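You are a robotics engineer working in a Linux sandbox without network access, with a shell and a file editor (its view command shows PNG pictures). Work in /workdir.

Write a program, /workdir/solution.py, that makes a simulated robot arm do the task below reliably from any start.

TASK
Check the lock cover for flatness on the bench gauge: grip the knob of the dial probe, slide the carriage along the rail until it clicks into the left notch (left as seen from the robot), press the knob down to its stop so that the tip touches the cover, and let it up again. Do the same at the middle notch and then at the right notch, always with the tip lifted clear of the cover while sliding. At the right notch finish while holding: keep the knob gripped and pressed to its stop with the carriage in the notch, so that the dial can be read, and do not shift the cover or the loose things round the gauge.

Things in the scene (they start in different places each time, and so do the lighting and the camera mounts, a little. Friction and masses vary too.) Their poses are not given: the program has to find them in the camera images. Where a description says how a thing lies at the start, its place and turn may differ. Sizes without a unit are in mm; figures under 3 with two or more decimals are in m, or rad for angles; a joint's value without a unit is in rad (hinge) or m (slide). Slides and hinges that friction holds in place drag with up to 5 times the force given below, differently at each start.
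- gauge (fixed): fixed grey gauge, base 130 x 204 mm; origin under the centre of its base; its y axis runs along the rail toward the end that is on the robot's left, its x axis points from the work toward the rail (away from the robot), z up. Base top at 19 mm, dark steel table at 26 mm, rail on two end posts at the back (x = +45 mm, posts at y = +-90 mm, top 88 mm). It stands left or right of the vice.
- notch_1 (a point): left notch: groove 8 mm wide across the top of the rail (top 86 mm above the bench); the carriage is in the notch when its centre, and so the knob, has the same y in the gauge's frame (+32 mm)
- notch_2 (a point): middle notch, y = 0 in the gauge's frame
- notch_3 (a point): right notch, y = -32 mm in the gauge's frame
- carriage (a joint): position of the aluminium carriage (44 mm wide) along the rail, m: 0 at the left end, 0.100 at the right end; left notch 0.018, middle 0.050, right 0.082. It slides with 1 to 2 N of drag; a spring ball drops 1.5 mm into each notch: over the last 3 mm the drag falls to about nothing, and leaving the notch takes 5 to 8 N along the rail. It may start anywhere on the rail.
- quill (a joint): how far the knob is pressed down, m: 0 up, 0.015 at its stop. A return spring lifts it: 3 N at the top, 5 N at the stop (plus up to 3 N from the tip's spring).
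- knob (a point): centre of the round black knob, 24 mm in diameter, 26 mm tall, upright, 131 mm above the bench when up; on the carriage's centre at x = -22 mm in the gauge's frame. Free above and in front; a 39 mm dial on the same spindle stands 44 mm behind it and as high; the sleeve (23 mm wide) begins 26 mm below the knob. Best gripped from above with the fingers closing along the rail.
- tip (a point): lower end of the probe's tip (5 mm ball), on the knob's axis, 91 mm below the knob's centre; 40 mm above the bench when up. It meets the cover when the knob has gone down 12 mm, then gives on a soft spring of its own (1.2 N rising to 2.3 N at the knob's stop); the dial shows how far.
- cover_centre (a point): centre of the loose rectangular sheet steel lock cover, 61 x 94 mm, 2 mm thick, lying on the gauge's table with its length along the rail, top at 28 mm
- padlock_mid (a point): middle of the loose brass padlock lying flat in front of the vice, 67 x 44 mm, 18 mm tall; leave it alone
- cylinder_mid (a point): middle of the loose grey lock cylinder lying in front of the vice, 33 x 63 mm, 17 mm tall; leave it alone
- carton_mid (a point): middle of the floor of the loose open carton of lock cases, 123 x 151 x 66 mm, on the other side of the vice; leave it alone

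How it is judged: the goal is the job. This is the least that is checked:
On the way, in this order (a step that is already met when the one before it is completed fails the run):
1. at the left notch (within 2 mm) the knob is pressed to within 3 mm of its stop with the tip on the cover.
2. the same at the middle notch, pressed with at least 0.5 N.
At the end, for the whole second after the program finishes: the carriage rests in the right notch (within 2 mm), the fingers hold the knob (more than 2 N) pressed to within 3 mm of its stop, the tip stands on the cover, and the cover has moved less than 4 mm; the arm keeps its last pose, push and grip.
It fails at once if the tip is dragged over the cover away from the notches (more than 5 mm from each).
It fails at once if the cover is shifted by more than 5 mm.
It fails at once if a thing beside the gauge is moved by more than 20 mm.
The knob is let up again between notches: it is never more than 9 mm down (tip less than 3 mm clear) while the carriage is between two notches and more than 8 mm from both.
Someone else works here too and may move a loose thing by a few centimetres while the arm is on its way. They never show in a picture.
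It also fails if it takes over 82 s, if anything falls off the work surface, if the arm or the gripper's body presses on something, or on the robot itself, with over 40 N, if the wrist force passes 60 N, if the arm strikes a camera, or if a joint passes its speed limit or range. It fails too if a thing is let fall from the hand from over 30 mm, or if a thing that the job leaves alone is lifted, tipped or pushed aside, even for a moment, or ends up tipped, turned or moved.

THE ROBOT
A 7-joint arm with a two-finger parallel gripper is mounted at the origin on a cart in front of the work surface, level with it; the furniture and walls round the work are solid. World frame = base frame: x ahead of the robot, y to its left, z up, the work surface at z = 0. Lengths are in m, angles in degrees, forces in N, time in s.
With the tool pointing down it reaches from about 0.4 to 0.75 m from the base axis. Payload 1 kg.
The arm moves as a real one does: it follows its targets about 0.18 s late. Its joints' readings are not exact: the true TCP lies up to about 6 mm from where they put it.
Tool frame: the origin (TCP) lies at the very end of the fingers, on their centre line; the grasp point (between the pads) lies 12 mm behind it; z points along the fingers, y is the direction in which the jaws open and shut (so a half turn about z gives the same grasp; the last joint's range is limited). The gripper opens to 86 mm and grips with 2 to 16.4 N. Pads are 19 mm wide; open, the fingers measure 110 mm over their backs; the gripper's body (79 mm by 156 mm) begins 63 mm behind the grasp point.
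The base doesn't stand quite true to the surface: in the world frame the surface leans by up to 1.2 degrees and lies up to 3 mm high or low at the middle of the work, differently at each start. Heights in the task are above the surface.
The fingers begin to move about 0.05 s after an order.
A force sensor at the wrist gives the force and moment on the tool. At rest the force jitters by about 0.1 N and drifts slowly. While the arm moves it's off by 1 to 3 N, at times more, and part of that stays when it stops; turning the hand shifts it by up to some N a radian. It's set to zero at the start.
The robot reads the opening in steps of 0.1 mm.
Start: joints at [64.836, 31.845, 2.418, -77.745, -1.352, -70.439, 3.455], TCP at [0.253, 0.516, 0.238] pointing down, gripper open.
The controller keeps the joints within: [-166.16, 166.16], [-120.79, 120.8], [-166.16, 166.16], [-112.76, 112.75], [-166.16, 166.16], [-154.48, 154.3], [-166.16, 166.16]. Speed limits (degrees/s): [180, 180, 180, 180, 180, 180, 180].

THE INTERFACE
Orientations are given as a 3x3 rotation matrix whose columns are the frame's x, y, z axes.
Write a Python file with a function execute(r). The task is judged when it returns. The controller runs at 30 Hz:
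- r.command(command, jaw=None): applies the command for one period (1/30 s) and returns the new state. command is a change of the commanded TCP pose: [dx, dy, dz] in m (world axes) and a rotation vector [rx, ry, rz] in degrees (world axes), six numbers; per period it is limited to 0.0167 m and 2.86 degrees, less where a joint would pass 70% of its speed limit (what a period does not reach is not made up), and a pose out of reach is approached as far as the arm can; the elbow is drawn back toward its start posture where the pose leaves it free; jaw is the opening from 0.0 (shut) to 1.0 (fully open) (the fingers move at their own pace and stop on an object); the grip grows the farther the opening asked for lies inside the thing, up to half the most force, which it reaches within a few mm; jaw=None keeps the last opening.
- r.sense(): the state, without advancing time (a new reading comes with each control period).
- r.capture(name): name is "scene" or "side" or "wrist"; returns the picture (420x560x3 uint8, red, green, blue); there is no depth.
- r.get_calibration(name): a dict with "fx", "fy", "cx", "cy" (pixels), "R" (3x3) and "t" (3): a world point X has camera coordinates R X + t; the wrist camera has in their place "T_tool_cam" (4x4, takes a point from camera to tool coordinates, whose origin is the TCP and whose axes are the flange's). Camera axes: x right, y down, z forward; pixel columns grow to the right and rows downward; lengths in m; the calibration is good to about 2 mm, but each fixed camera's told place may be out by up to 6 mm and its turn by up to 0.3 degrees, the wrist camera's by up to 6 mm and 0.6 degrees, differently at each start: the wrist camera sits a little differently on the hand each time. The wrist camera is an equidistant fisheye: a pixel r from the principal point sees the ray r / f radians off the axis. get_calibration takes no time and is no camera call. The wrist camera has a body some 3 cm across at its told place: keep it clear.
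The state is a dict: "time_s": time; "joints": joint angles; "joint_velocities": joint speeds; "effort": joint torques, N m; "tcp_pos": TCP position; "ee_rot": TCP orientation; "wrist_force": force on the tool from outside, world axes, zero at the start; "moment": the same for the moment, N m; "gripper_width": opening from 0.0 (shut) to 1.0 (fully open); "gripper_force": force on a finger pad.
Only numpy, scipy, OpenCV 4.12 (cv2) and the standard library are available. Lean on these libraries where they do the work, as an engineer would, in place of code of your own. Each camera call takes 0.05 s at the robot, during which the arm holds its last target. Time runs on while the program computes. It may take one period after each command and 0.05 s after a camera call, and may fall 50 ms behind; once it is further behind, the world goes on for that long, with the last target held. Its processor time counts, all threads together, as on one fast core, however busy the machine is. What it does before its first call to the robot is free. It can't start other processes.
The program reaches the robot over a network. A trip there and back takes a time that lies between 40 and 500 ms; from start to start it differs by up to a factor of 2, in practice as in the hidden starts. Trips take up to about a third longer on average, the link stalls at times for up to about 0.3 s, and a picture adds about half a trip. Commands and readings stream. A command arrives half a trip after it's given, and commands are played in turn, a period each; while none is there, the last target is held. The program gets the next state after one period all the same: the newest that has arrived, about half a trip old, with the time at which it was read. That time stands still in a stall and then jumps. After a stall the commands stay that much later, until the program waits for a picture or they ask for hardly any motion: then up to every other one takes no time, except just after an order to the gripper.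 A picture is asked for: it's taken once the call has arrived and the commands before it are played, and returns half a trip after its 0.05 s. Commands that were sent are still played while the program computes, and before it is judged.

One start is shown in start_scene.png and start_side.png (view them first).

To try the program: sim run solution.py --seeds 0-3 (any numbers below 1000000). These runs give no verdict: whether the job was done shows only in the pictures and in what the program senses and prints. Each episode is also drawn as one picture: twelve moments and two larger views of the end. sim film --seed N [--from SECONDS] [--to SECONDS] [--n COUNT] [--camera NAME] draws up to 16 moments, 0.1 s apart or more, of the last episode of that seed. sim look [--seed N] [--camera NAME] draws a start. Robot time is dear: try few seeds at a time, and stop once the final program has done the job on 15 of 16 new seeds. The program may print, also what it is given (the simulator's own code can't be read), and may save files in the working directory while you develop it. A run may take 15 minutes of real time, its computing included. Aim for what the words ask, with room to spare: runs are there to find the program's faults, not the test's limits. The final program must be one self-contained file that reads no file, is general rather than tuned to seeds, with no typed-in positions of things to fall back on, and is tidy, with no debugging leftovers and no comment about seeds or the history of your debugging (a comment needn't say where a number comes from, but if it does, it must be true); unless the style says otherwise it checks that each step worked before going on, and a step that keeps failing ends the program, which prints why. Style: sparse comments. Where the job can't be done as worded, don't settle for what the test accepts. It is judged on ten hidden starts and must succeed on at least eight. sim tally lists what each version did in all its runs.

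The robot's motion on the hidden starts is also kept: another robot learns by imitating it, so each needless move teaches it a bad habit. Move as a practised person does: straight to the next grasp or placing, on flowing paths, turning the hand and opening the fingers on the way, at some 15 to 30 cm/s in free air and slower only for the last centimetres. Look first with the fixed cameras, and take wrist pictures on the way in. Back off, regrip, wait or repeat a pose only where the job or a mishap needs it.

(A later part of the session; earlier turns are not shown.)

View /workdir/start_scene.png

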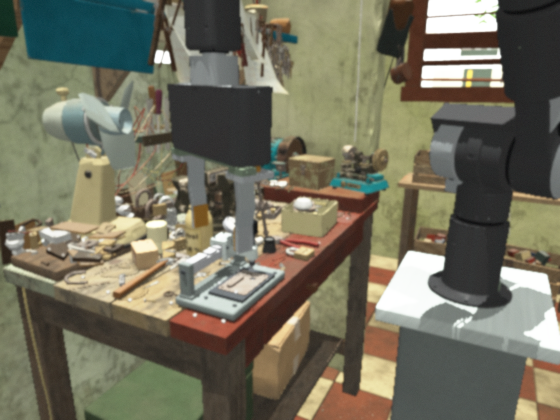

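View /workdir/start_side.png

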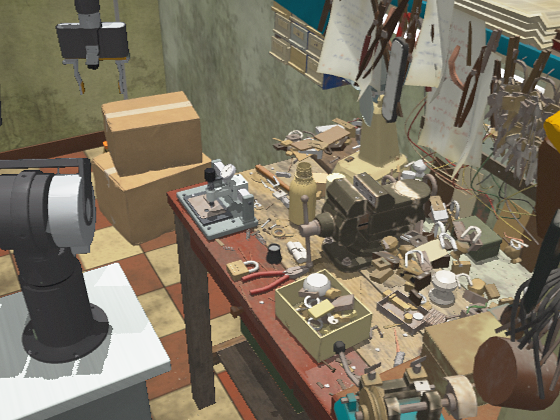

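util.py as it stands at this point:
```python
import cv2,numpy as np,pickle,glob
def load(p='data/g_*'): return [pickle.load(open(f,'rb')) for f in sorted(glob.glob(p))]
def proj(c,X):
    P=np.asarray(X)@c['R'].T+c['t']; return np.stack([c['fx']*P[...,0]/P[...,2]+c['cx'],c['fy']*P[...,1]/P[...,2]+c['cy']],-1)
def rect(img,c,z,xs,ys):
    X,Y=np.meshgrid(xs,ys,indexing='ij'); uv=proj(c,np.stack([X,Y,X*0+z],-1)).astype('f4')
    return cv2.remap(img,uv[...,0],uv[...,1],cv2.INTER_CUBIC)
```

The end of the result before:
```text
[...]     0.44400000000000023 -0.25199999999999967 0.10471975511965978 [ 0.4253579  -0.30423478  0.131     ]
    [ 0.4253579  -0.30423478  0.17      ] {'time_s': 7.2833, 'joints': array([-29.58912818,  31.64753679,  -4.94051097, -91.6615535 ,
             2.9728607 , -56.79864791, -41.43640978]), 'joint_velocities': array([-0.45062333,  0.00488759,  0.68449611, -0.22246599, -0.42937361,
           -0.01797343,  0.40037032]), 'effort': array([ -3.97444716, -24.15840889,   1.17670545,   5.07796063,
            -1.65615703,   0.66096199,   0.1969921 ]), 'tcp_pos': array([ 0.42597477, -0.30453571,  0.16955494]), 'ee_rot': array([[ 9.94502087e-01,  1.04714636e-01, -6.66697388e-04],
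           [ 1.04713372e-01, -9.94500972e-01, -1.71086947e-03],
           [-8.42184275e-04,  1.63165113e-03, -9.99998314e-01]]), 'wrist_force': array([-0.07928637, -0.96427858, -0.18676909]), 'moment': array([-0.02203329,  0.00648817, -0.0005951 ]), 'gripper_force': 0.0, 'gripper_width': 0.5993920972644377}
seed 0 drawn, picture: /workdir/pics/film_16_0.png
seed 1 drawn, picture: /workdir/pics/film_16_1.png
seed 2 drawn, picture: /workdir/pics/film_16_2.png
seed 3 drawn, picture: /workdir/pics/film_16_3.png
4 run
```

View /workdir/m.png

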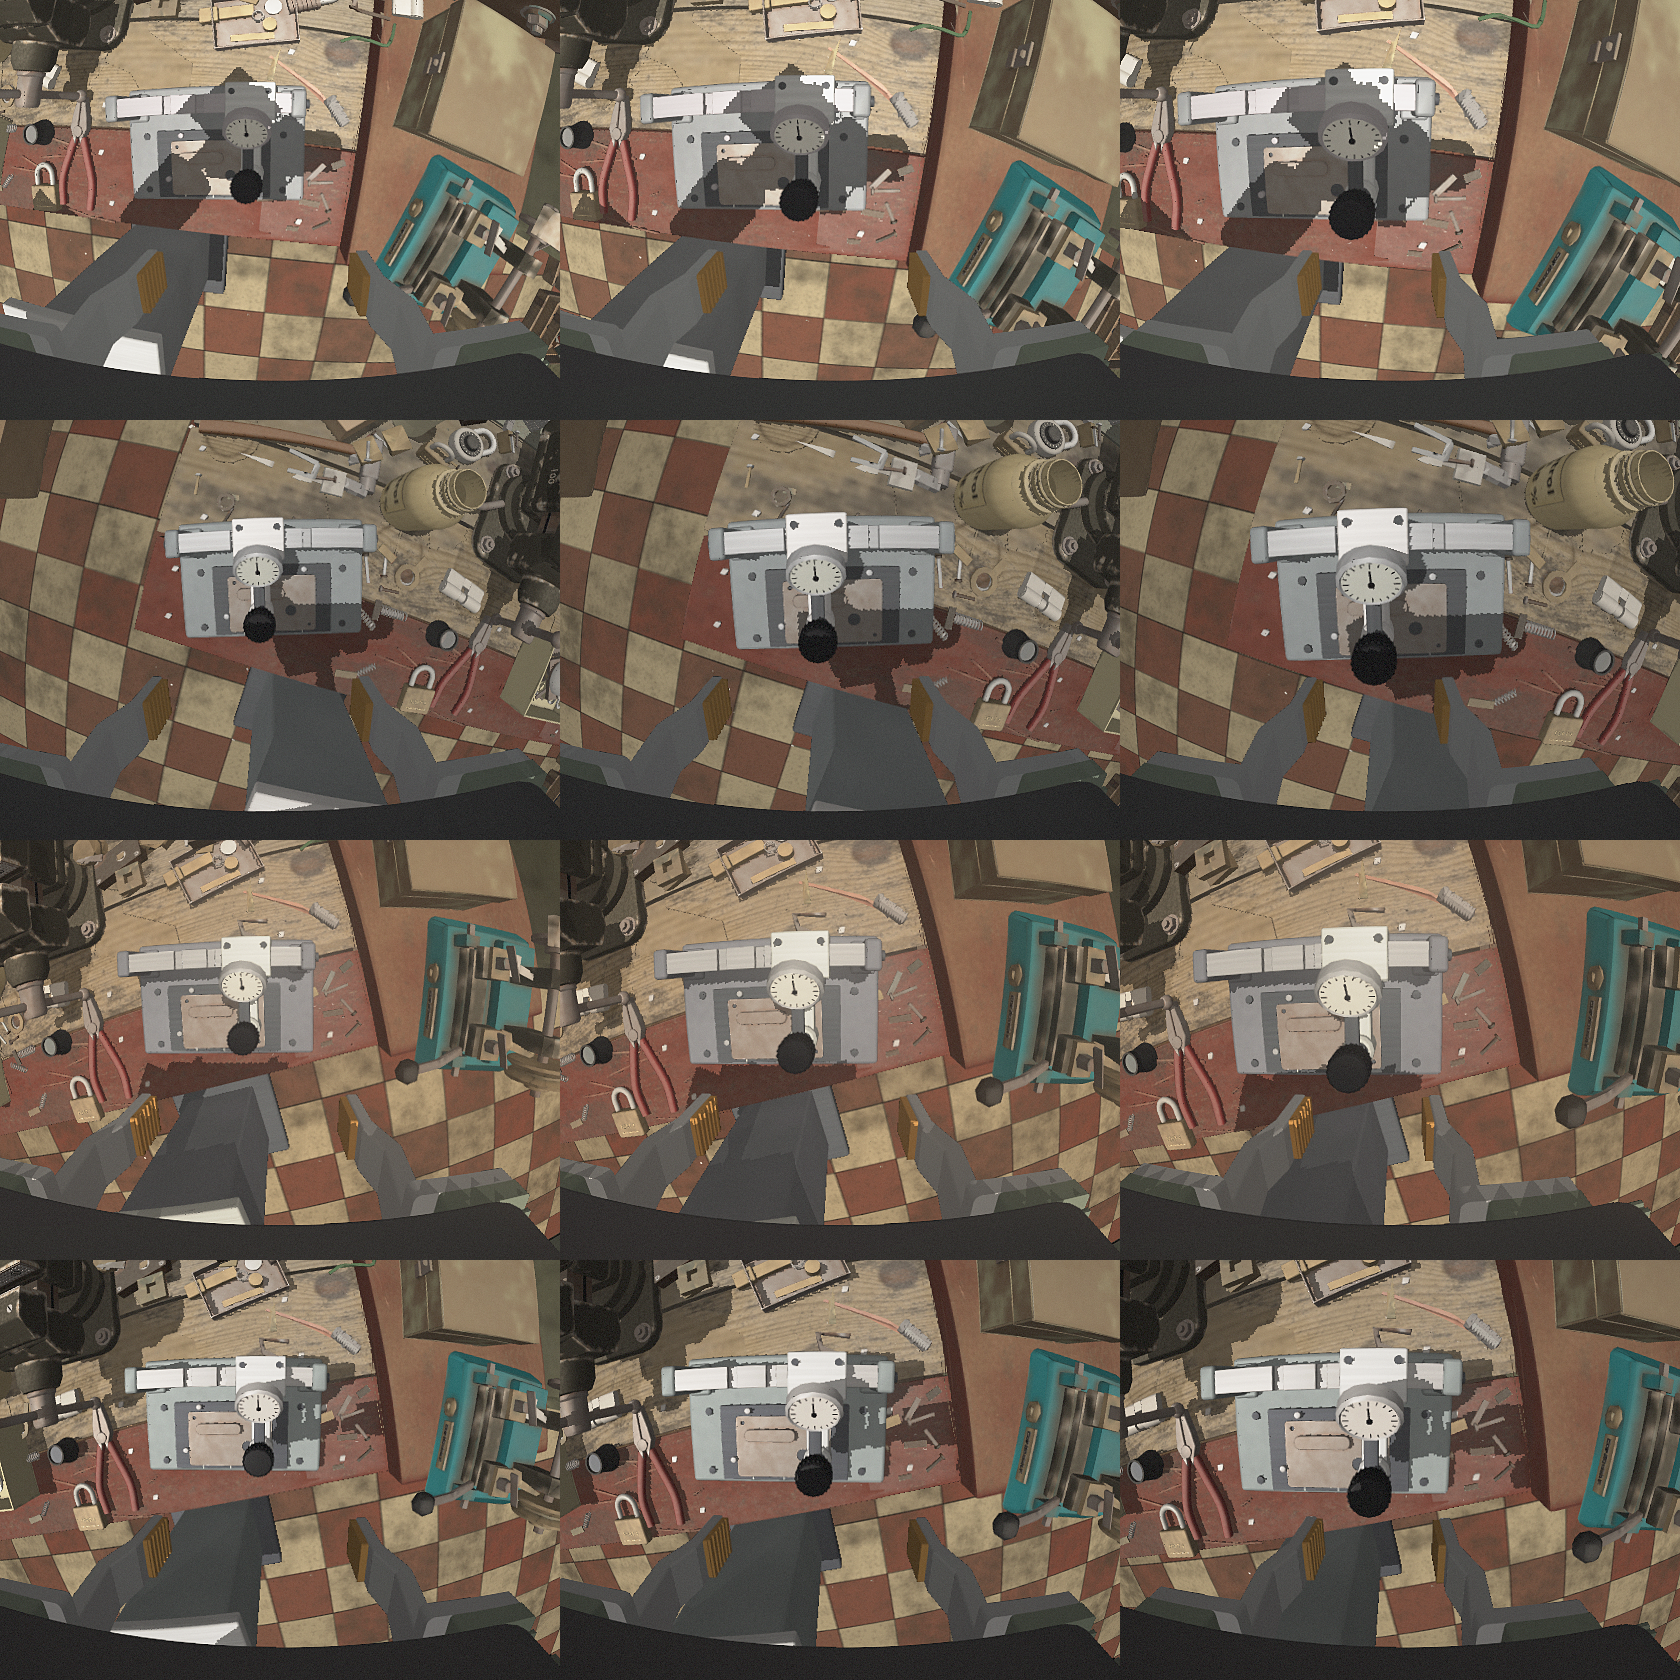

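```bash
cd /workdir; cat >> util.py <<'E'
from scipy.spatial.transform import Rotation as Rot
np.set_printoptions(precision=4,suppress=True,linewidth=160)
def rz(a): c,s=np.cos(a),np.sin(a); return np.array([[c,-s,0],[s,c,0],[0,0,1.]])
def campose(wc,s):
    T=np.eye(4); T[:3,:3]=s['ee_rot']; T[:3,3]=s['tcp_pos']; return T@wc['T_tool_cam']
def fproj(wc,P):
    r=np.hypot(P[...,0],P[...,1]); th=np.arctan2(r,P[...,2])/np.maximum(r,1e-9)
    return np.stack([wc['fx']*th*P[...,0]+wc['cx'],wc['fy']*th*P[...,1]+wc['cy']],-1)
def fray(wc,uv):
    a=(np.asarray(uv,float)-[wc['cx'],wc['cy']])/wc['fx']; t=np.linalg.norm(a,axis=-1,keepdims=True)
    return np.concatenate([a*np.sin(t)/t,np.cos(t)],-1)
def tri(rays):
    A=sum(np.eye(3)-np.outer(d,d) for o,d in rays); b=sum((np.eye(3)-np.outer(d,d))@o for o,d in rays); return np.linalg.solve(A,b)
def sray(c,uv):
    d=c['R'].T@[(uv[0]-c['cx'])/c['fx'],(uv[1]-c['cy'])/c['fy'],1]; return -c['R'].T@c['t'],d/np.linalg.norm(d)
E
python3 -c "
from util import *
D=load('data/e_*')
for d in D[:2]:
  print(d['coarse'])
  for p,R,s in d['log'][::6]: print(round(s['time_s'],2),p,(s['tcp_pos']-p)*1000,Rot.from_matrix(s['ee_rot']@R.T).as_rotvec(degrees=True),s['wrist_force'])
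d=D[2];T=campose(d['wc'],d['pics'][0][1]);print(tri([(T[:3,3],T[:3,:3]@fray(d['wc'],[407,232])),sray(d['side_c'],[346,325])]))
d=D[1];T=campose(d['wc'],d['pics'][0][1]);print(tri([(T[:3,3],T[:3,:3]@fray(d['wc'],[467,67])),sray(d['side_c'],[303,153])]))
I=[cv2.resize(d['pics'][1][0][60:340,80:430,::-1],None,fx=3,fy=3,interpolation=cv2.INTER_CUBIC) for d in D]
cv2.imwrite('m.png',np.vstack([np.hstack(I[:2]),np.hstack(I[2:])]))"
```

View /workdir/m.png

View /workdir/pics/film_16_3.png

```text
(np.float64(0.44400000000000023), np.float64(-0.25199999999999967), np.float64(0.10471975511965978), array([ 0.4254, -0.3042,  0.131 ]))
0.18 [0.2523 0.5166 0.2382] [-0.1247  0.1455  0.0777] [0.0144 0.0011 0.0137] [-0.2293 -0.3186  0.0427]
0.38 [0.2546 0.5152 0.2382] [-2.4518  1.6298  0.071 ] [0.0204 0.0023 0.1742] [-0.3627  0.3655  0.0933]
0.58 [0.2655 0.5082 0.2384] [-13.4001   8.6885   0.0072] [0.033  0.0085 0.9238] [-0.6867 -0.099   0.1485]
0.78 [0.2891 0.4918 0.2387] [-29.4421  21.0987   0.4261] [ 0.0561 -0.0825  2.2487] [-1.0196  0.4875 -1.2336]
0.98 [0.3256 0.4629 0.2393] [-45.1941  37.8901   1.3712] [ 0.1891 -0.2717  3.5485] [-0.278   0.3801 -0.5759]
1.18 [0.3721 0.4184 0.2401] [-60.2941  57.2261  -0.1009] [ 0.0211 -0.1764  4.9799] [-0.4144 -0.5366 -0.91  ]
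1.38 [0.4225 0.3569 0.241 ] [-67.9801  81.1722  -0.3172] [ 0.0254 -0.1884  6.3954] [-0.7573 -0.0918  0.3802]
1.58 [0.4694 0.2789 0.2422] [-65.451  104.9977  -0.4815] [ 0.0109 -0.2054  7.5575] [-1.3178 -0.1648  0.3609]
1.78 [0.5056 0.188  0.2434] [-52.4926 124.7056  -0.5798] [-0.016  -0.2229  8.3632] [ 0.2601  0.2663 -0.8278]
1.98 [0.526  0.0905 0.2446] [-33.1387 140.1333  -0.6475] [-0.0511 -0.2326  8.9957] [ 0.5453 -0.8643  0.0784]
2.18 [ 0.5293 -0.006   0.2459] [ -7.6426 137.335   -0.5228] [-0.0973 -0.2339  8.6713] [ 0.1871 -0.1638 -1.0571]
2.38 [ 0.5178 -0.0941  0.247 ] [ 14.1963 127.6764  -0.3704] [-0.1422 -0.2207  8.149 ] [-0.4705  0.4791  0.8906]
2.58 [ 0.4967 -0.1682  0.248 ] [ 29.4791 109.5104  -0.1583] [-0.1816 -0.2002  7.2172] [ 0.7041 -0.9096 -1.9879]
2.78 [ 0.4724 -0.2255  0.2488] [36.1577 86.2976  0.1293] [-0.2272 -0.2124  5.9578] [ 0.0982 -1.7519 -0.5395]
2.98 [ 0.4507 -0.2656  0.2494] [35.4087 63.9347  0.4014] [-0.281  -0.2381  4.6444] [ 0.0734 -1.2467 -1.1254]
3.18 [ 0.4353 -0.2899  0.2498] [26.452  38.3659  0.771 ] [-0.3345 -0.2636  2.9457] [-0.4412 -0.4633 -0.859 ]
3.38 [ 0.4274 -0.3013  0.25  ] [16.3566 19.3746  1.3356] [-0.3774 -0.3233  1.5005] [-0.1632 -1.0762 -0.547 ]
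3.57 [ 0.4254 -0.3042  0.25  ] [5.3859 5.7493 1.0887] [-0.2466 -0.1697  0.2443] [-1.0001 -0.5734 -0.0239]
3.78 [ 0.4254 -0.3042  0.25  ] [1.5907 0.7084 0.4846] [-0.1458 -0.0817  0.0629] [-0.2792 -0.5354 -0.2567]
3.98 [ 0.4254 -0.3042  0.25  ] [0.9174 0.2456 0.3385] [-0.0975 -0.0227  0.1372] [-0.3223 -0.2101 -0.5549]
4.39 [ 0.4254 -0.3042  0.25  ] [ 0.546  -0.1442  0.3095] [-0.1019  0.0033  0.0309] [-0.3838 -0.4001 -0.246 ]
4.58 [ 0.4254 -0.3042  0.2435] [ 0.6641 -0.2787  6.7816] [-0.1228 -0.0139  0.0171] [-0.5755 -0.3427 -0.1521]
4.79 [ 0.4254 -0.3042  0.2216] [ 1.0136 -0.5287 25.8594] [-0.1979 -0.134   0.0187] [-0.2104 -0.2774 -0.2293]
4.99 [ 0.4254 -0.3042  0.206 ] [ 1.3683 -0.8952 27.5048] [-0.3661 -0.4238  0.0107] [-0.7034 -0.6684 -0.4812]
5.19 [ 0.4254 -0.3042  0.205 ] [0.569  0.0484 6.8257] [-0.0926 -0.0411 -0.0092] [ 0.0493 -0.091  -0.532 ]
5.39 [ 0.4254 -0.3042  0.205 ] [ 0.801  -0.4667  1.2976] [-0.1542 -0.049   0.0089] [-0.1761 -0.4676 -0.3885]
5.59 [ 0.4254 -0.3042  0.205 ] [ 0.767  -0.3813 -0.1386] [-0.1167  0.0149  0.0137] [ 0.1638 -0.4197 -0.4545]
6.0 [ 0.4254 -0.3042  0.2018] [ 0.51   -0.2507  1.5544] [-0.0384  0.156   0.0103] [-0.0401 -0.4908 -0.4695]
6.19 [ 0.4254 -0.3042  0.1859] [ 0.9123 -0.5335 17.2581] [-0.1365  0.0067  0.0174] [ 0.5699 -0.3115  0.3495]
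6.4 [ 0.4254 -0.3042  0.1718] [ 1.5977 -1.0126 24.4425] [-0.3881 -0.4284  0.0171] [ 0.2529  0.002  -0.0644]
6.6 [ 0.4254 -0.3042  0.17  ] [ 0.7563 -0.1777  8.2217] [-0.1546 -0.1061  0.0115] [ 0.1109 -0.2596  0.3158]
6.8 [ 0.4254 -0.3042  0.17  ] [ 0.7306 -0.4018  1.3881] [-0.1438 -0.039   0.009 ] [-0.2557 -0.8001 -0.3855]
7.0 [ 0.4254 -0.3042  0.17  ] [ 0.8368 -0.4309  0.4491] [-0.1469 -0.04    0.0124] [-0.16   -0.6618 -0.2394]
(np.float64(0.4400000000000002), np.float64(0.22800000000000076), np.float64(0.3141592653589793), array([0.4229, 0.2288, 0.131 ]))
0.21 [0.2505 0.5137 0.2355] [-0.0463  0.0179  0.0293] [0.003  0.0003 0.0049] [-0.2426 -0.0007  0.0638]
0.42 [0.2511 0.5128 0.2355] [-0.7208  0.8796 -0.0178] [0.0018 0.0039 0.1301] [-0.5413 -0.4249 -0.1006]
0.61 [0.2542 0.5087 0.2357] [-3.8543  5.0408 -0.199 ] [0.0023 0.0112 0.7299] [-0.2012 -0.311   0.1017]
0.82 [0.2609 0.4996 0.2361] [-10.0443  14.1638   0.9699] [ 0.1705 -0.0597  1.9917] [-0.9856  0.0443 -0.1022]
1.0 [0.2715 0.4848 0.2368] [-12.1143  24.7276   3.3387] [ 0.4991 -0.4539  3.1569] [ 0.1845  0.657  -0.363 ]
1.22 [0.2856 0.4645 0.2378] [-17.1468  31.4333   2.0615] [ 0.3649 -0.3539  4.2099] [ 0.5639  0.5613 -0.6583]
1.41 [0.3021 0.4396 0.239 ] [-21.8764  39.5515   1.5293] [ 0.3218 -0.3441  5.4926] [-0.0296  1.2972 -0.5977]
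1.62 [0.32   0.4112 0.2403] [-23.8426  44.4029   1.2504] [ 0.2839 -0.3547  6.3525] [-0.0548  0.529   0.2185]
1.82 [0.3381 0.3811 0.2418] [-24.7461  47.8754   1.0342] [ 0.2455 -0.3701  7.0557] [ 0.1929  0.2547 -0.7571]
2.02 [0.3556 0.3509 0.2434] [-24.2421  48.9102   0.9141] [ 0.2067 -0.3868  7.4079] [0.0963 0.1118 0.007 ]
2.22 [0.3719 0.3221 0.2449] [-22.6424  47.5917   0.8944] [ 0.1674 -0.404   7.3781] [-0.7131 -0.586  -0.1274]
2.42 [0.3864 0.2959 0.2463] [-20.239   44.2178   0.973 ] [ 0.1296 -0.4181  6.9682] [ 0.7449 -0.0605 -0.3119]
2.62 [0.3987 0.2734 0.2475] [-17.1798  39.1313   1.1666] [ 0.0962 -0.4332  6.2098] [ 0.7852 -0.316  -0.2969]
2.82 [0.4085 0.2553 0.2485] [-13.6002  32.7176   1.4316] [ 0.0674 -0.4444  5.1663] [ 1.1087 -0.3676 -0.1208]
3.0 [0.4157 0.2421 0.2493] [-10.4726  27.0111   1.7014] [ 0.0479 -0.4592  4.202 ] [ 0.6241 -1.5994 -0.0604]
3.22 [0.4202 0.2338 0.2497] [-5.4609 18.1004  2.1686] [ 0.0541 -0.5057  2.6412] [ 0.9097 -1.1384  0.4357]
3.42 [0.4224 0.2298 0.2499] [-1.6215 11.2938  2.5402] [ 0.0747 -0.5441  1.4243] [ 0.4869 -0.6697 -0.0517]
3.62 [0.4229 0.2288 0.25  ] [1.5583 4.862  3.0182] [ 0.1084 -0.5726  0.2625] [ 0.7949 -0.8355 -0.8471]
3.82 [0.4229 0.2288 0.25  ] [2.5217 2.5076 3.1112] [ 0.0951 -0.5167 -0.1431] [ 1.305  -0.444  -0.3235]
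4.02 [0.4229 0.2288 0.25  ] [2.5866 2.5278 3.0489] [ 0.0563 -0.501  -0.094 ] [ 0.5984 -0.4392 -0.3585]
4.47 [0.4229 0.2288 0.25  ] [2.3905 2.4975 3.0282] [ 0.0146 -0.4614 -0.047 ] [ 1.0197 -0.2008 -0.4719]
4.67 [0.4229 0.2288 0.2435] [2.3668 2.5062 9.5125] [ 0.0072 -0.4565 -0.0419] [ 0.8865 -0.387  -0.5864]
4.87 [0.4229 0.2288 0.2216] [ 2.4796  2.6033 29.7483] [ 0.0531 -0.52   -0.035 ] [ 0.9545 -0.9164 -0.0097]
5.08 [0.4229 0.2288 0.206 ] [ 3.3877  2.7555 33.5101] [ 0.2476 -0.8904 -0.0587] [ 1.2703 -1.3892 -0.1511]
5.28 [0.4229 0.2288 0.205 ] [ 2.7011  1.8437 11.9362] [-0.0942 -0.5535 -0.053 ] [ 1.0151 -1.2602 -0.5847]
5.46 [0.4229 0.2288 0.205 ] [2.7288 2.2732 4.371 ] [-0.0452 -0.5162 -0.0336] [ 0.8185 -1.1782 -0.0477]
5.67 [0.4229 0.2288 0.205 ] [2.5564 2.909  3.1052] [ 0.07   -0.4854  0.0198] [ 1.4113 -0.8479  0.087 ]
6.12 [0.4229 0.2288 0.2018] [2.3792 2.7578 5.3405] [ 0.0081 -0.4    -0.0415] [ 1.1502 -0.6526 -0.3388]
6.33 [0.4229 0.2288 0.1859] [ 2.6542  2.771  20.3911] [ 0.0273 -0.478  -0.0352] [ 1.0153 -0.8911  0.2491]
6.53 [0.4229 0.2288 0.1718] [ 3.3221  2.9097 26.2212] [ 0.1533 -0.7355 -0.0456] [ 0.7223 -1.3057 -0.0486]
6.72 [0.4229 0.2288 0.17  ] [ 2.8441  2.0113 11.0892] [-0.0865 -0.5451 -0.0769] [ 1.6298 -0.6649 -0.0297]
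6.92 [0.4229 0.2288 0.17  ] [2.7359 2.2692 4.0112] [-0.0517 -0.5079 -0.0347] [ 0.7181 -0.1448 -0.0706]
7.12 [0.4229 0.2288 0.17  ] [2.8066 2.6074 3.327 ] [ 0.0194 -0.5363 -0.021 ] [ 0.6716 -0.7248  0.0842]
[ 0.3583 -0.3889  0.1335]
[0.5889 0.1118 0.1432]
```

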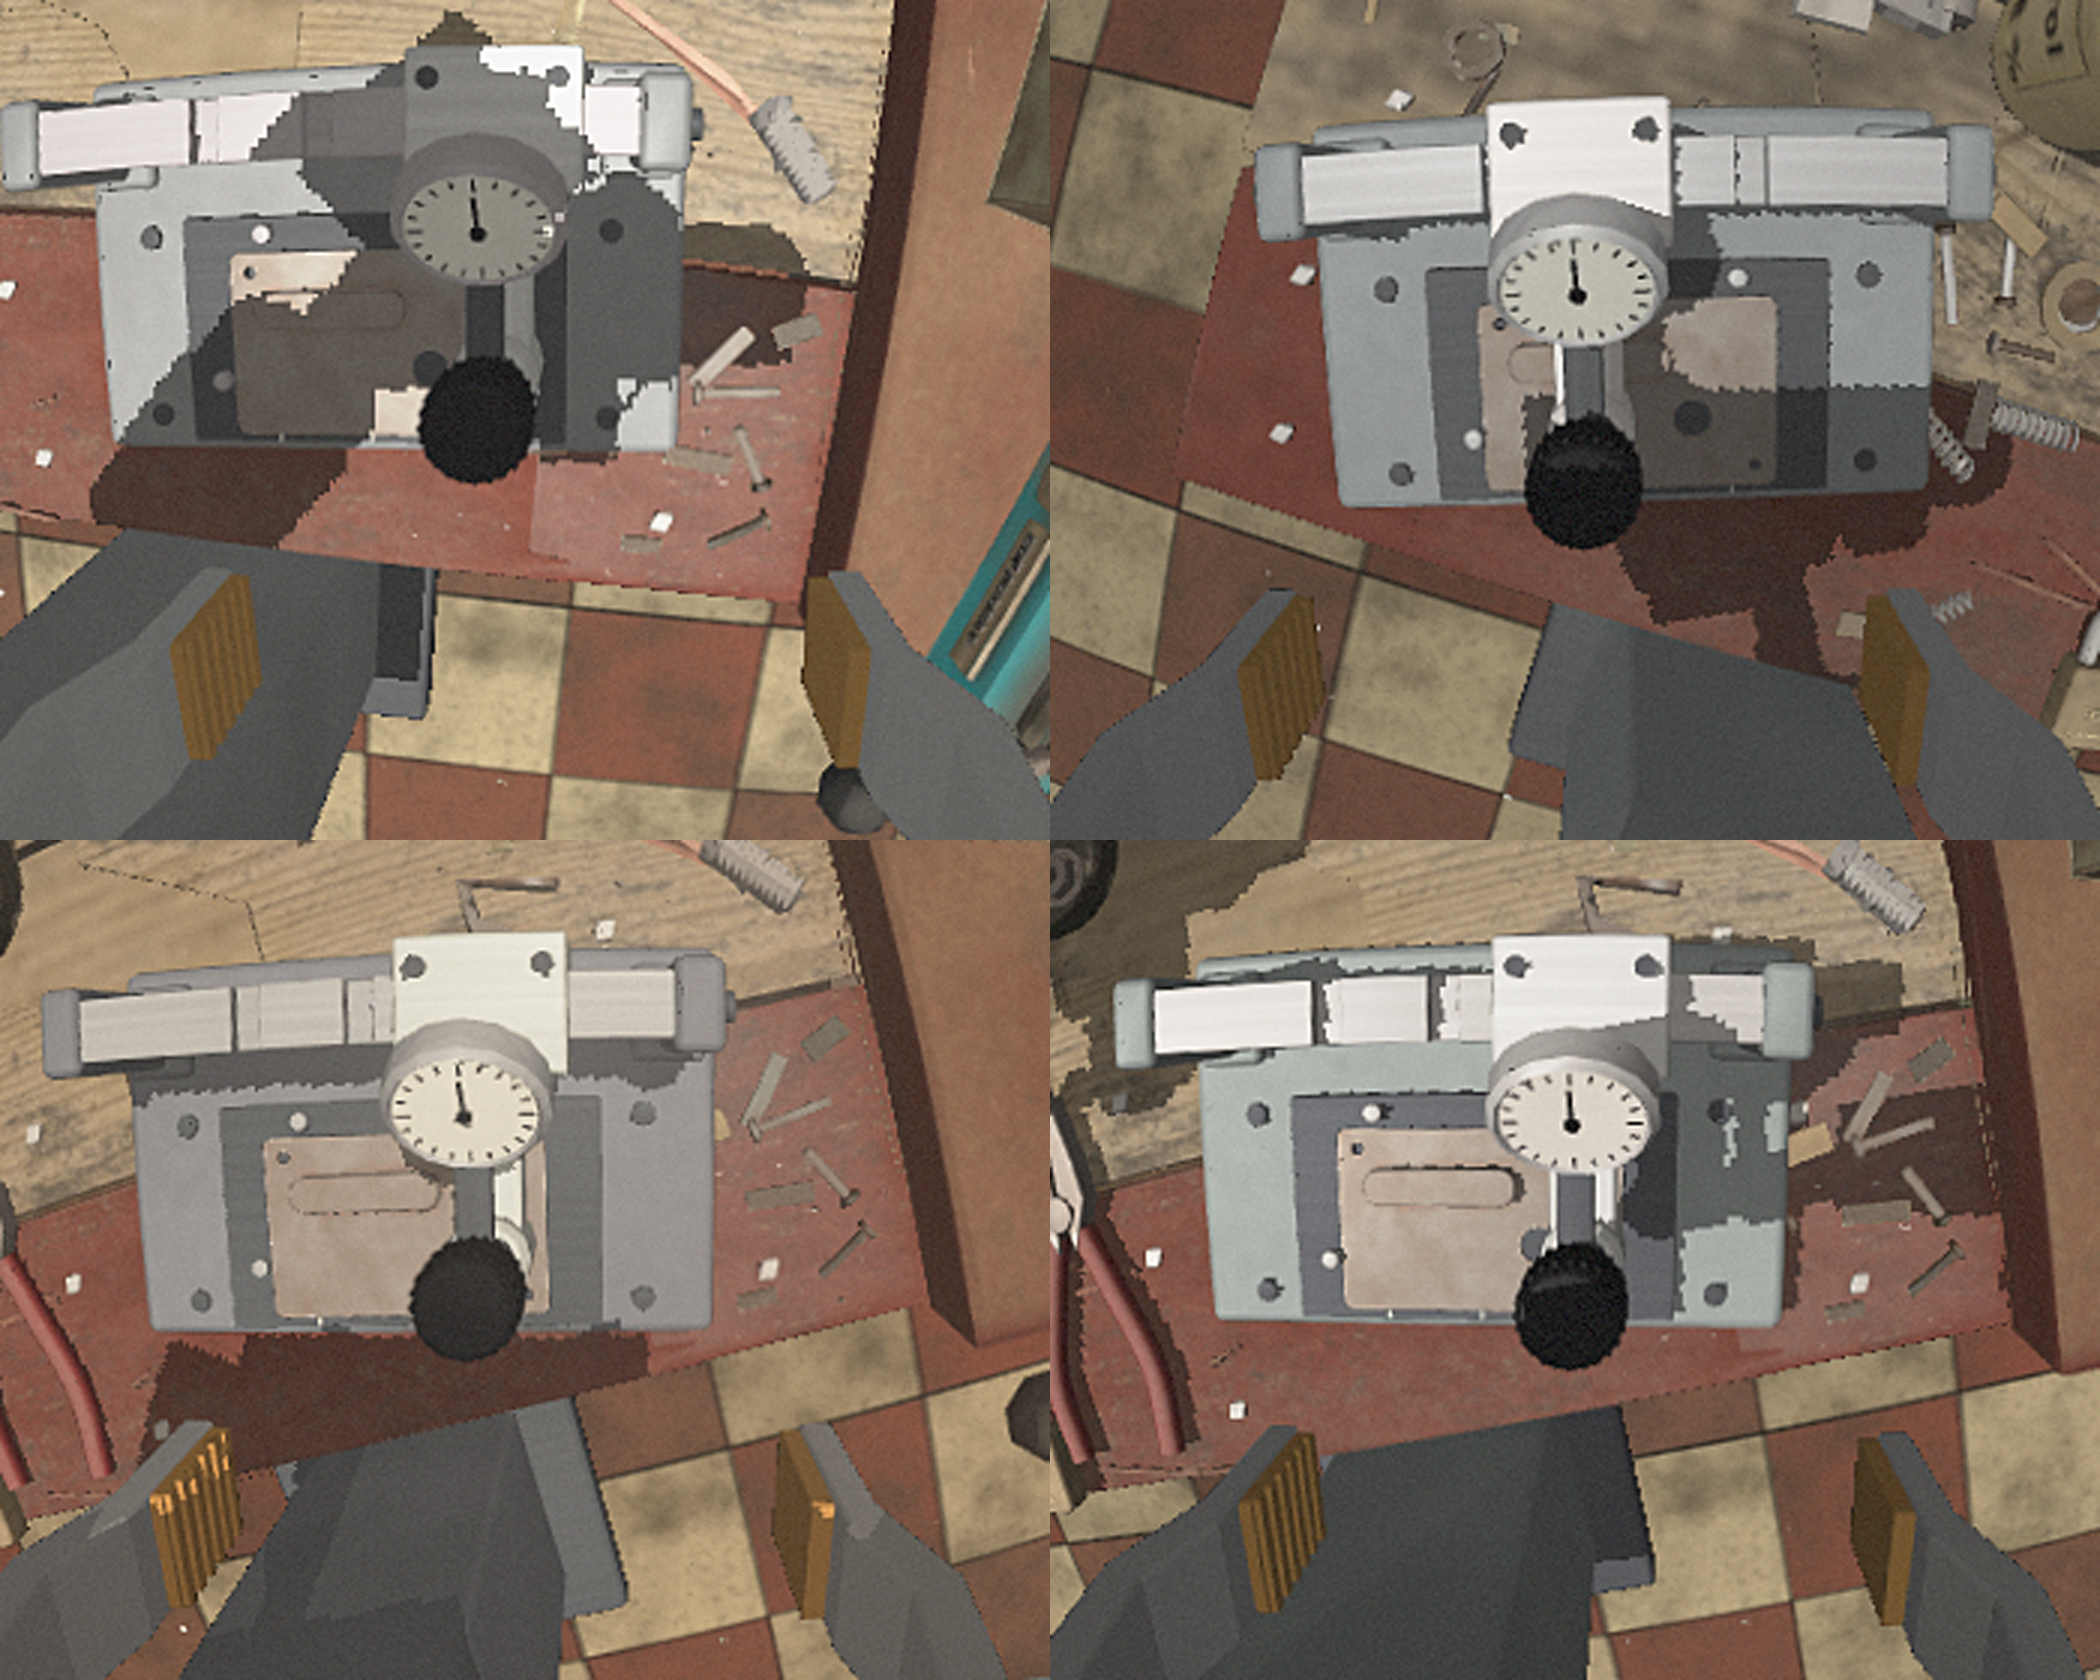

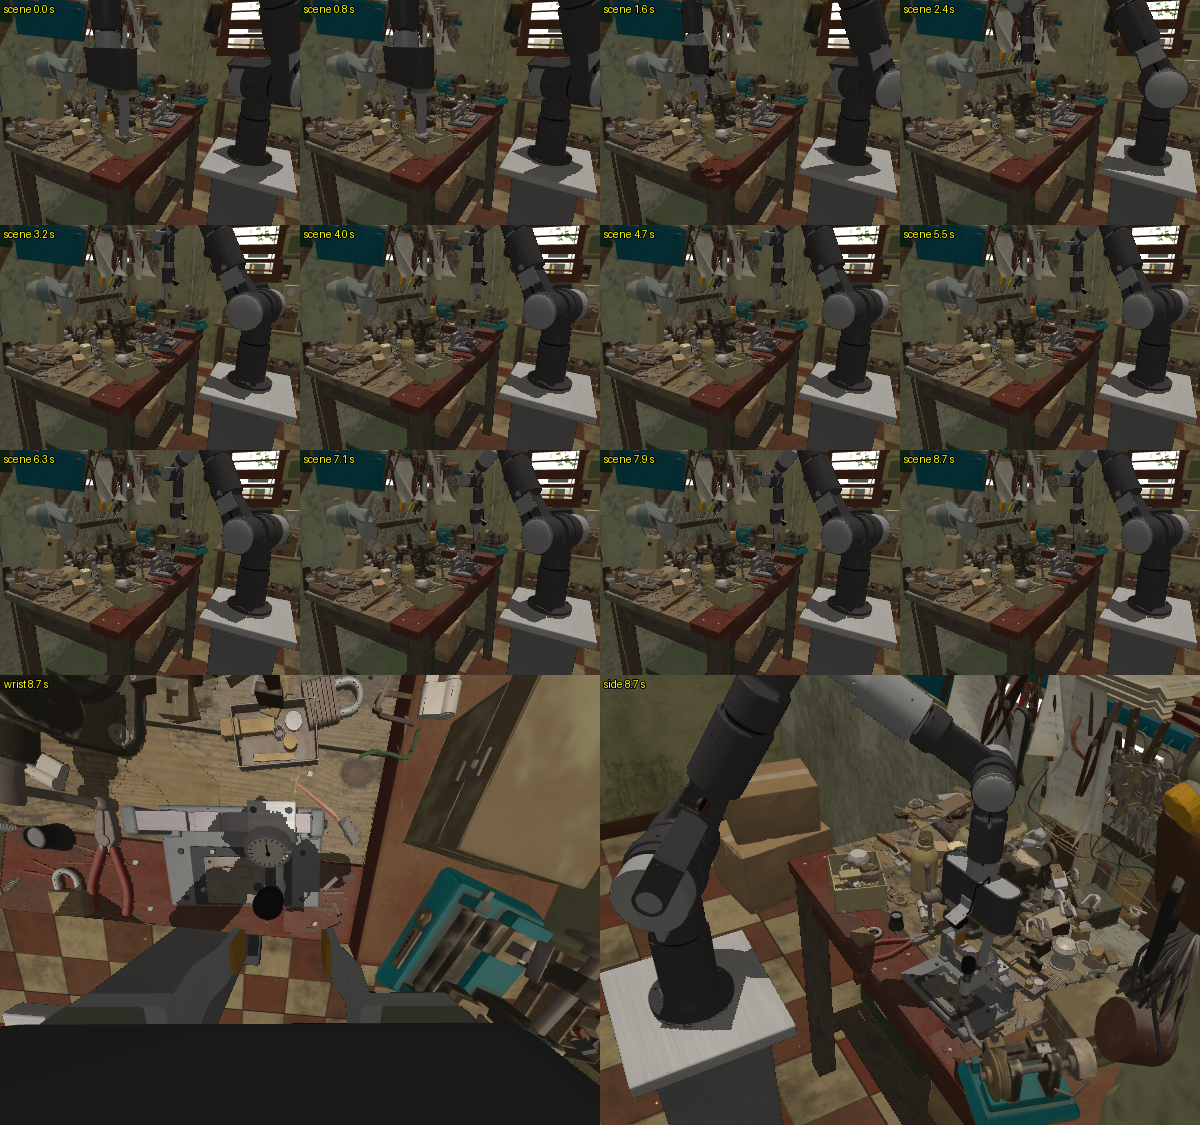

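```bash
cd /workdir; cat > meas.py <<'E'
from util import *
from scipy.optimize import least_squares
D=load('data/e_*'); 
def px(p,o): return (np.array(p,float)-o+.5)/3-.5+[80,60]
for k,o,uv in [(3,(1050,840),[(1217,1322),(1781,1328),(1199,962),(1797,945),(1572,1305)]),(2,(0,840),[(150,1331),(713,1329),(129,977),(718,948),(468,1298)])]:
  d=D[k]; wc=d['wc']; im,s=d['pics'][1]; T=campose(wc,s)
  def toC(q,P): return (np.array(P)@Rot.from_rotvec(q[:3]).as_matrix().T+q[3:6]-T[:3,3])@T[:3,:3]
  f=lambda q: np.r_[(fproj(wc,toC(q,[[-.065,.102,.017],[-.065,-.102,.017],[.065,.102,.017],[.065,-.102,.017],[-.022,q[6],.131]]))-px(uv,o)).ravel(),q[:2]*50]
  x,y,yaw,kn=d['coarse']; r=least_squares(f,[0,0,yaw,x,y,0,0]); q=r.x; print(q,r.fun,d['coarse'])
  def bp(p,z):
    R=Rot.from_rotvec(q[:3]).as_matrix(); c=R.T@(T[:3,3]-q[3:6]); v=R.T@T[:3,:3]@fray(wc,px(p,o)); return (c+v*(z/1000-c[2])/v[2])*1000
  if k==3:
    for n,p,z in [('tableBL',(1292,1096),26),('tableFL',(1305,1315),26),('tableBR',(1677,1093),26),('tableFR',(1672,1320),26),('railBL',(1154,985),86),('railFL',(1156,1052),86),('railBR',(1763,975),86),('railFR',(1763,1042),86),('postLB',(1114,982),87),('postLF',(1116,1066),87),('postRB',(1811,965),87),('postRF',(1811,1058),87),('n1',(1311,1010),86),('n2',(1428,1010),86),('carBL',(1492,937),95),('carBR',(1668,935),95),('cs',(1517,966),95),('cs',(1648,965),95),('h',(1258,1113),19),('h',(1270,1289),19),('h',(1718,1110),19),('h',(1715,1293),19),('dial',(1572,1125),135),('cover',(1338,1130),28),('cover',(1347,1306),28)]: print(n,bp(p,z).round(1))
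  else:
    for n,p,z in [('tableBL',(220,1108),26),('tableFL',(233,1322),26),('tableBR',(601,1096),26),('tableFR',(603,1322),26),('railBL',(79,993),86),('railFL',(82,1060),86),('railBR',(674,971),86),('railFR',(674,1038),86),('postLB',(42,993),87),('postLF',(45,1077),87),('postRB',(726,955),87),('postRF',(726,1049),87),('n1',(234,1018),86),('n1b',(259,1018),86),('n2',(345,1010),86),('n2b',(375,1010),86),('carBL',(394,939),95),('carBR',(566,933),95),('cs',(412,966),95),('cs',(542,962),95),('h',(188,1126),19),('h',(201,1299),19),('h',(642,1113),19),('h',(643,1298),19),('dial',(463,1117),135)]: print(n,bp(p,z).round(1))
  # pads
  Ti=wc['T_tool_cam']
  P=[(1313,1434),(1242,1502),(1262,1610),(1326,1540),(1858,1438),(1897,1510),(1885,1622),(1852,1547)] if k==3 else []
  for i,p in enumerate(P):
    v=Ti[:3,:3]@fray(wc,px(p,o)); xx=.0095 if i%4<2 else -.0095; print('pad',(Ti[:3,3]+v*(xx-Ti[0,3])/v[0])*1000)
G=load()
I=[cv2.resize(g['wrist'][235:335,120:400,::-1],None,fx=3,fy=3,interpolation=cv2.INTER_CUBIC) for g in G]
cv2.imwrite('m.png',np.vstack([np.hstack(I[i:i+2]) for i in range(0,12,2)]))
for g in G: print(g['wrist_c']['cx'],g['wrist_c']['cy'])
E
python3 meas.py
```

View /workdir/m.png

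```text
[-0.0044 -0.0194 -0.2198  0.4502 -0.2282 -0.0064 -0.0378] [ 0.7046 -0.2029  0.5253  0.4649 -0.975  -0.3545 -0.2951  0.7554  0.0056 -0.5027 -0.2215 -0.9676] (np.float64(0.44400000000000023), np.float64(-0.22399999999999964), np.float64(-0.20943951023931956), array([ 0.4129, -0.2644,  0.131 ]))
tableBL [17.  63.8 26. ]
tableFL [-59.1  64.2  26. ]
tableBR [ 16.7 -63.7  26. ]
tableFR [-59.1 -63.3  26. ]
railBL [55.2 83.4 86. ]
railFL [36.2 83.5 86. ]
railBR [ 53.3 -83.8  86. ]
railFR [ 35.7 -84.2  86. ]
postLB [57.1 96.1 87. ]
postLF [33.1 96.5 87. ]
postRB [ 56.3 -96.1  87. ]
postRF [ 32.  -96.8  87. ]
n1 [45.3 35.8 86. ]
n2 [44.   3.3 86. ]
carBL [ 62.2 -15.1  95. ]
carBR [ 62.5 -59.   95. ]
cs [ 54.7 -21.5  95. ]
cs [ 54.9 -54.1  95. ]
h [10.9 79.3 19. ]
h [-51.8  79.4  19. ]
h [ 10.7 -77.3  19. ]
h [-51.5 -77.9  19. ]
dial [ 19.1 -38.3 135. ]
cover [ 5.4 47.3 28. ]
cover [-55.   47.7  28. ]
pad [  9.5    -37.066  -14.2749]
pad [  9.5    -39.4723 -36.884 ]
pad [ -9.5    -41.5425 -32.1397]
pad [ -9.5    -38.3119 -11.1645]
pad [  9.5     40.3005 -14.3905]
pad [  9.5     40.7979 -36.9127]
pad [ -9.5     42.1059 -32.5423]
pad [ -9.5     41.3968 -11.6304]
[ 0.0007 -0.0067 -0.2561  0.45   -0.2319 -0.0013 -0.0324] [ 1.0928  0.3096 -0.0714  0.5454 -0.7382 -0.7886 -0.2597  0.2765 -0.0018 -0.2908  0.0371 -0.3371] (np.float64(0.4400000000000002), np.float64(-0.24799999999999967), np.float64(-0.2617993877991494), array([ 0.408 , -0.2746,  0.131 ]))
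tableBL [16.2 64.4 26. ]
tableFL [-58.5  65.7  26. ]
tableBR [ 16.5 -63.6  26. ]
tableFR [-58.9 -63.8  26. ]
railBL [55.8 84.5 86. ]
railFL [36.4 84.4 86. ]
railBR [ 53.4 -82.5  86. ]
railFR [ 35.7 -82.5  86. ]
postLB [57.  96.6 87. ]
postLF [32.5 96.9 87. ]
postRB [ 57.8 -96.   87. ]
postRF [ 33.  -96.1  87. ]
n1 [44.7 36.2 86. ]
n1b [44.2 28.9 86. ]
n2 [45.   4.5 86. ]
n2b [44.6 -3.7 86. ]
carBL [ 62.6 -10.9  95. ]
carBR [ 62.7 -54.7  95. ]
cs [ 55.3 -15.5  95. ]
cs [ 55.4 -48.6  95. ]
h [10.1 79.6 19. ]
h [-52.   80.1  19. ]
h [ 10.4 -77.1  19. ]
h [-52.5 -77.6  19. ]
dial [ 19.4 -33.1 135. ]
279.3683321277606 208.97574421944327
279.3683321277606 208.97574421944327
279.3683321277606 208.97574421944327
279.3683321277606 208.97574421944327
279.3683321277606 208.97574421944327
279.3683321277606 208.97574421944327
279.3683321277606 208.97574421944327
279.3683321277606 208.97574421944327
279.3683321277606 208.97574421944327
279.3683321277606 208.97574421944327
279.3683321277606 208.97574421944327
279.3683321277606 208.97574421944327
```

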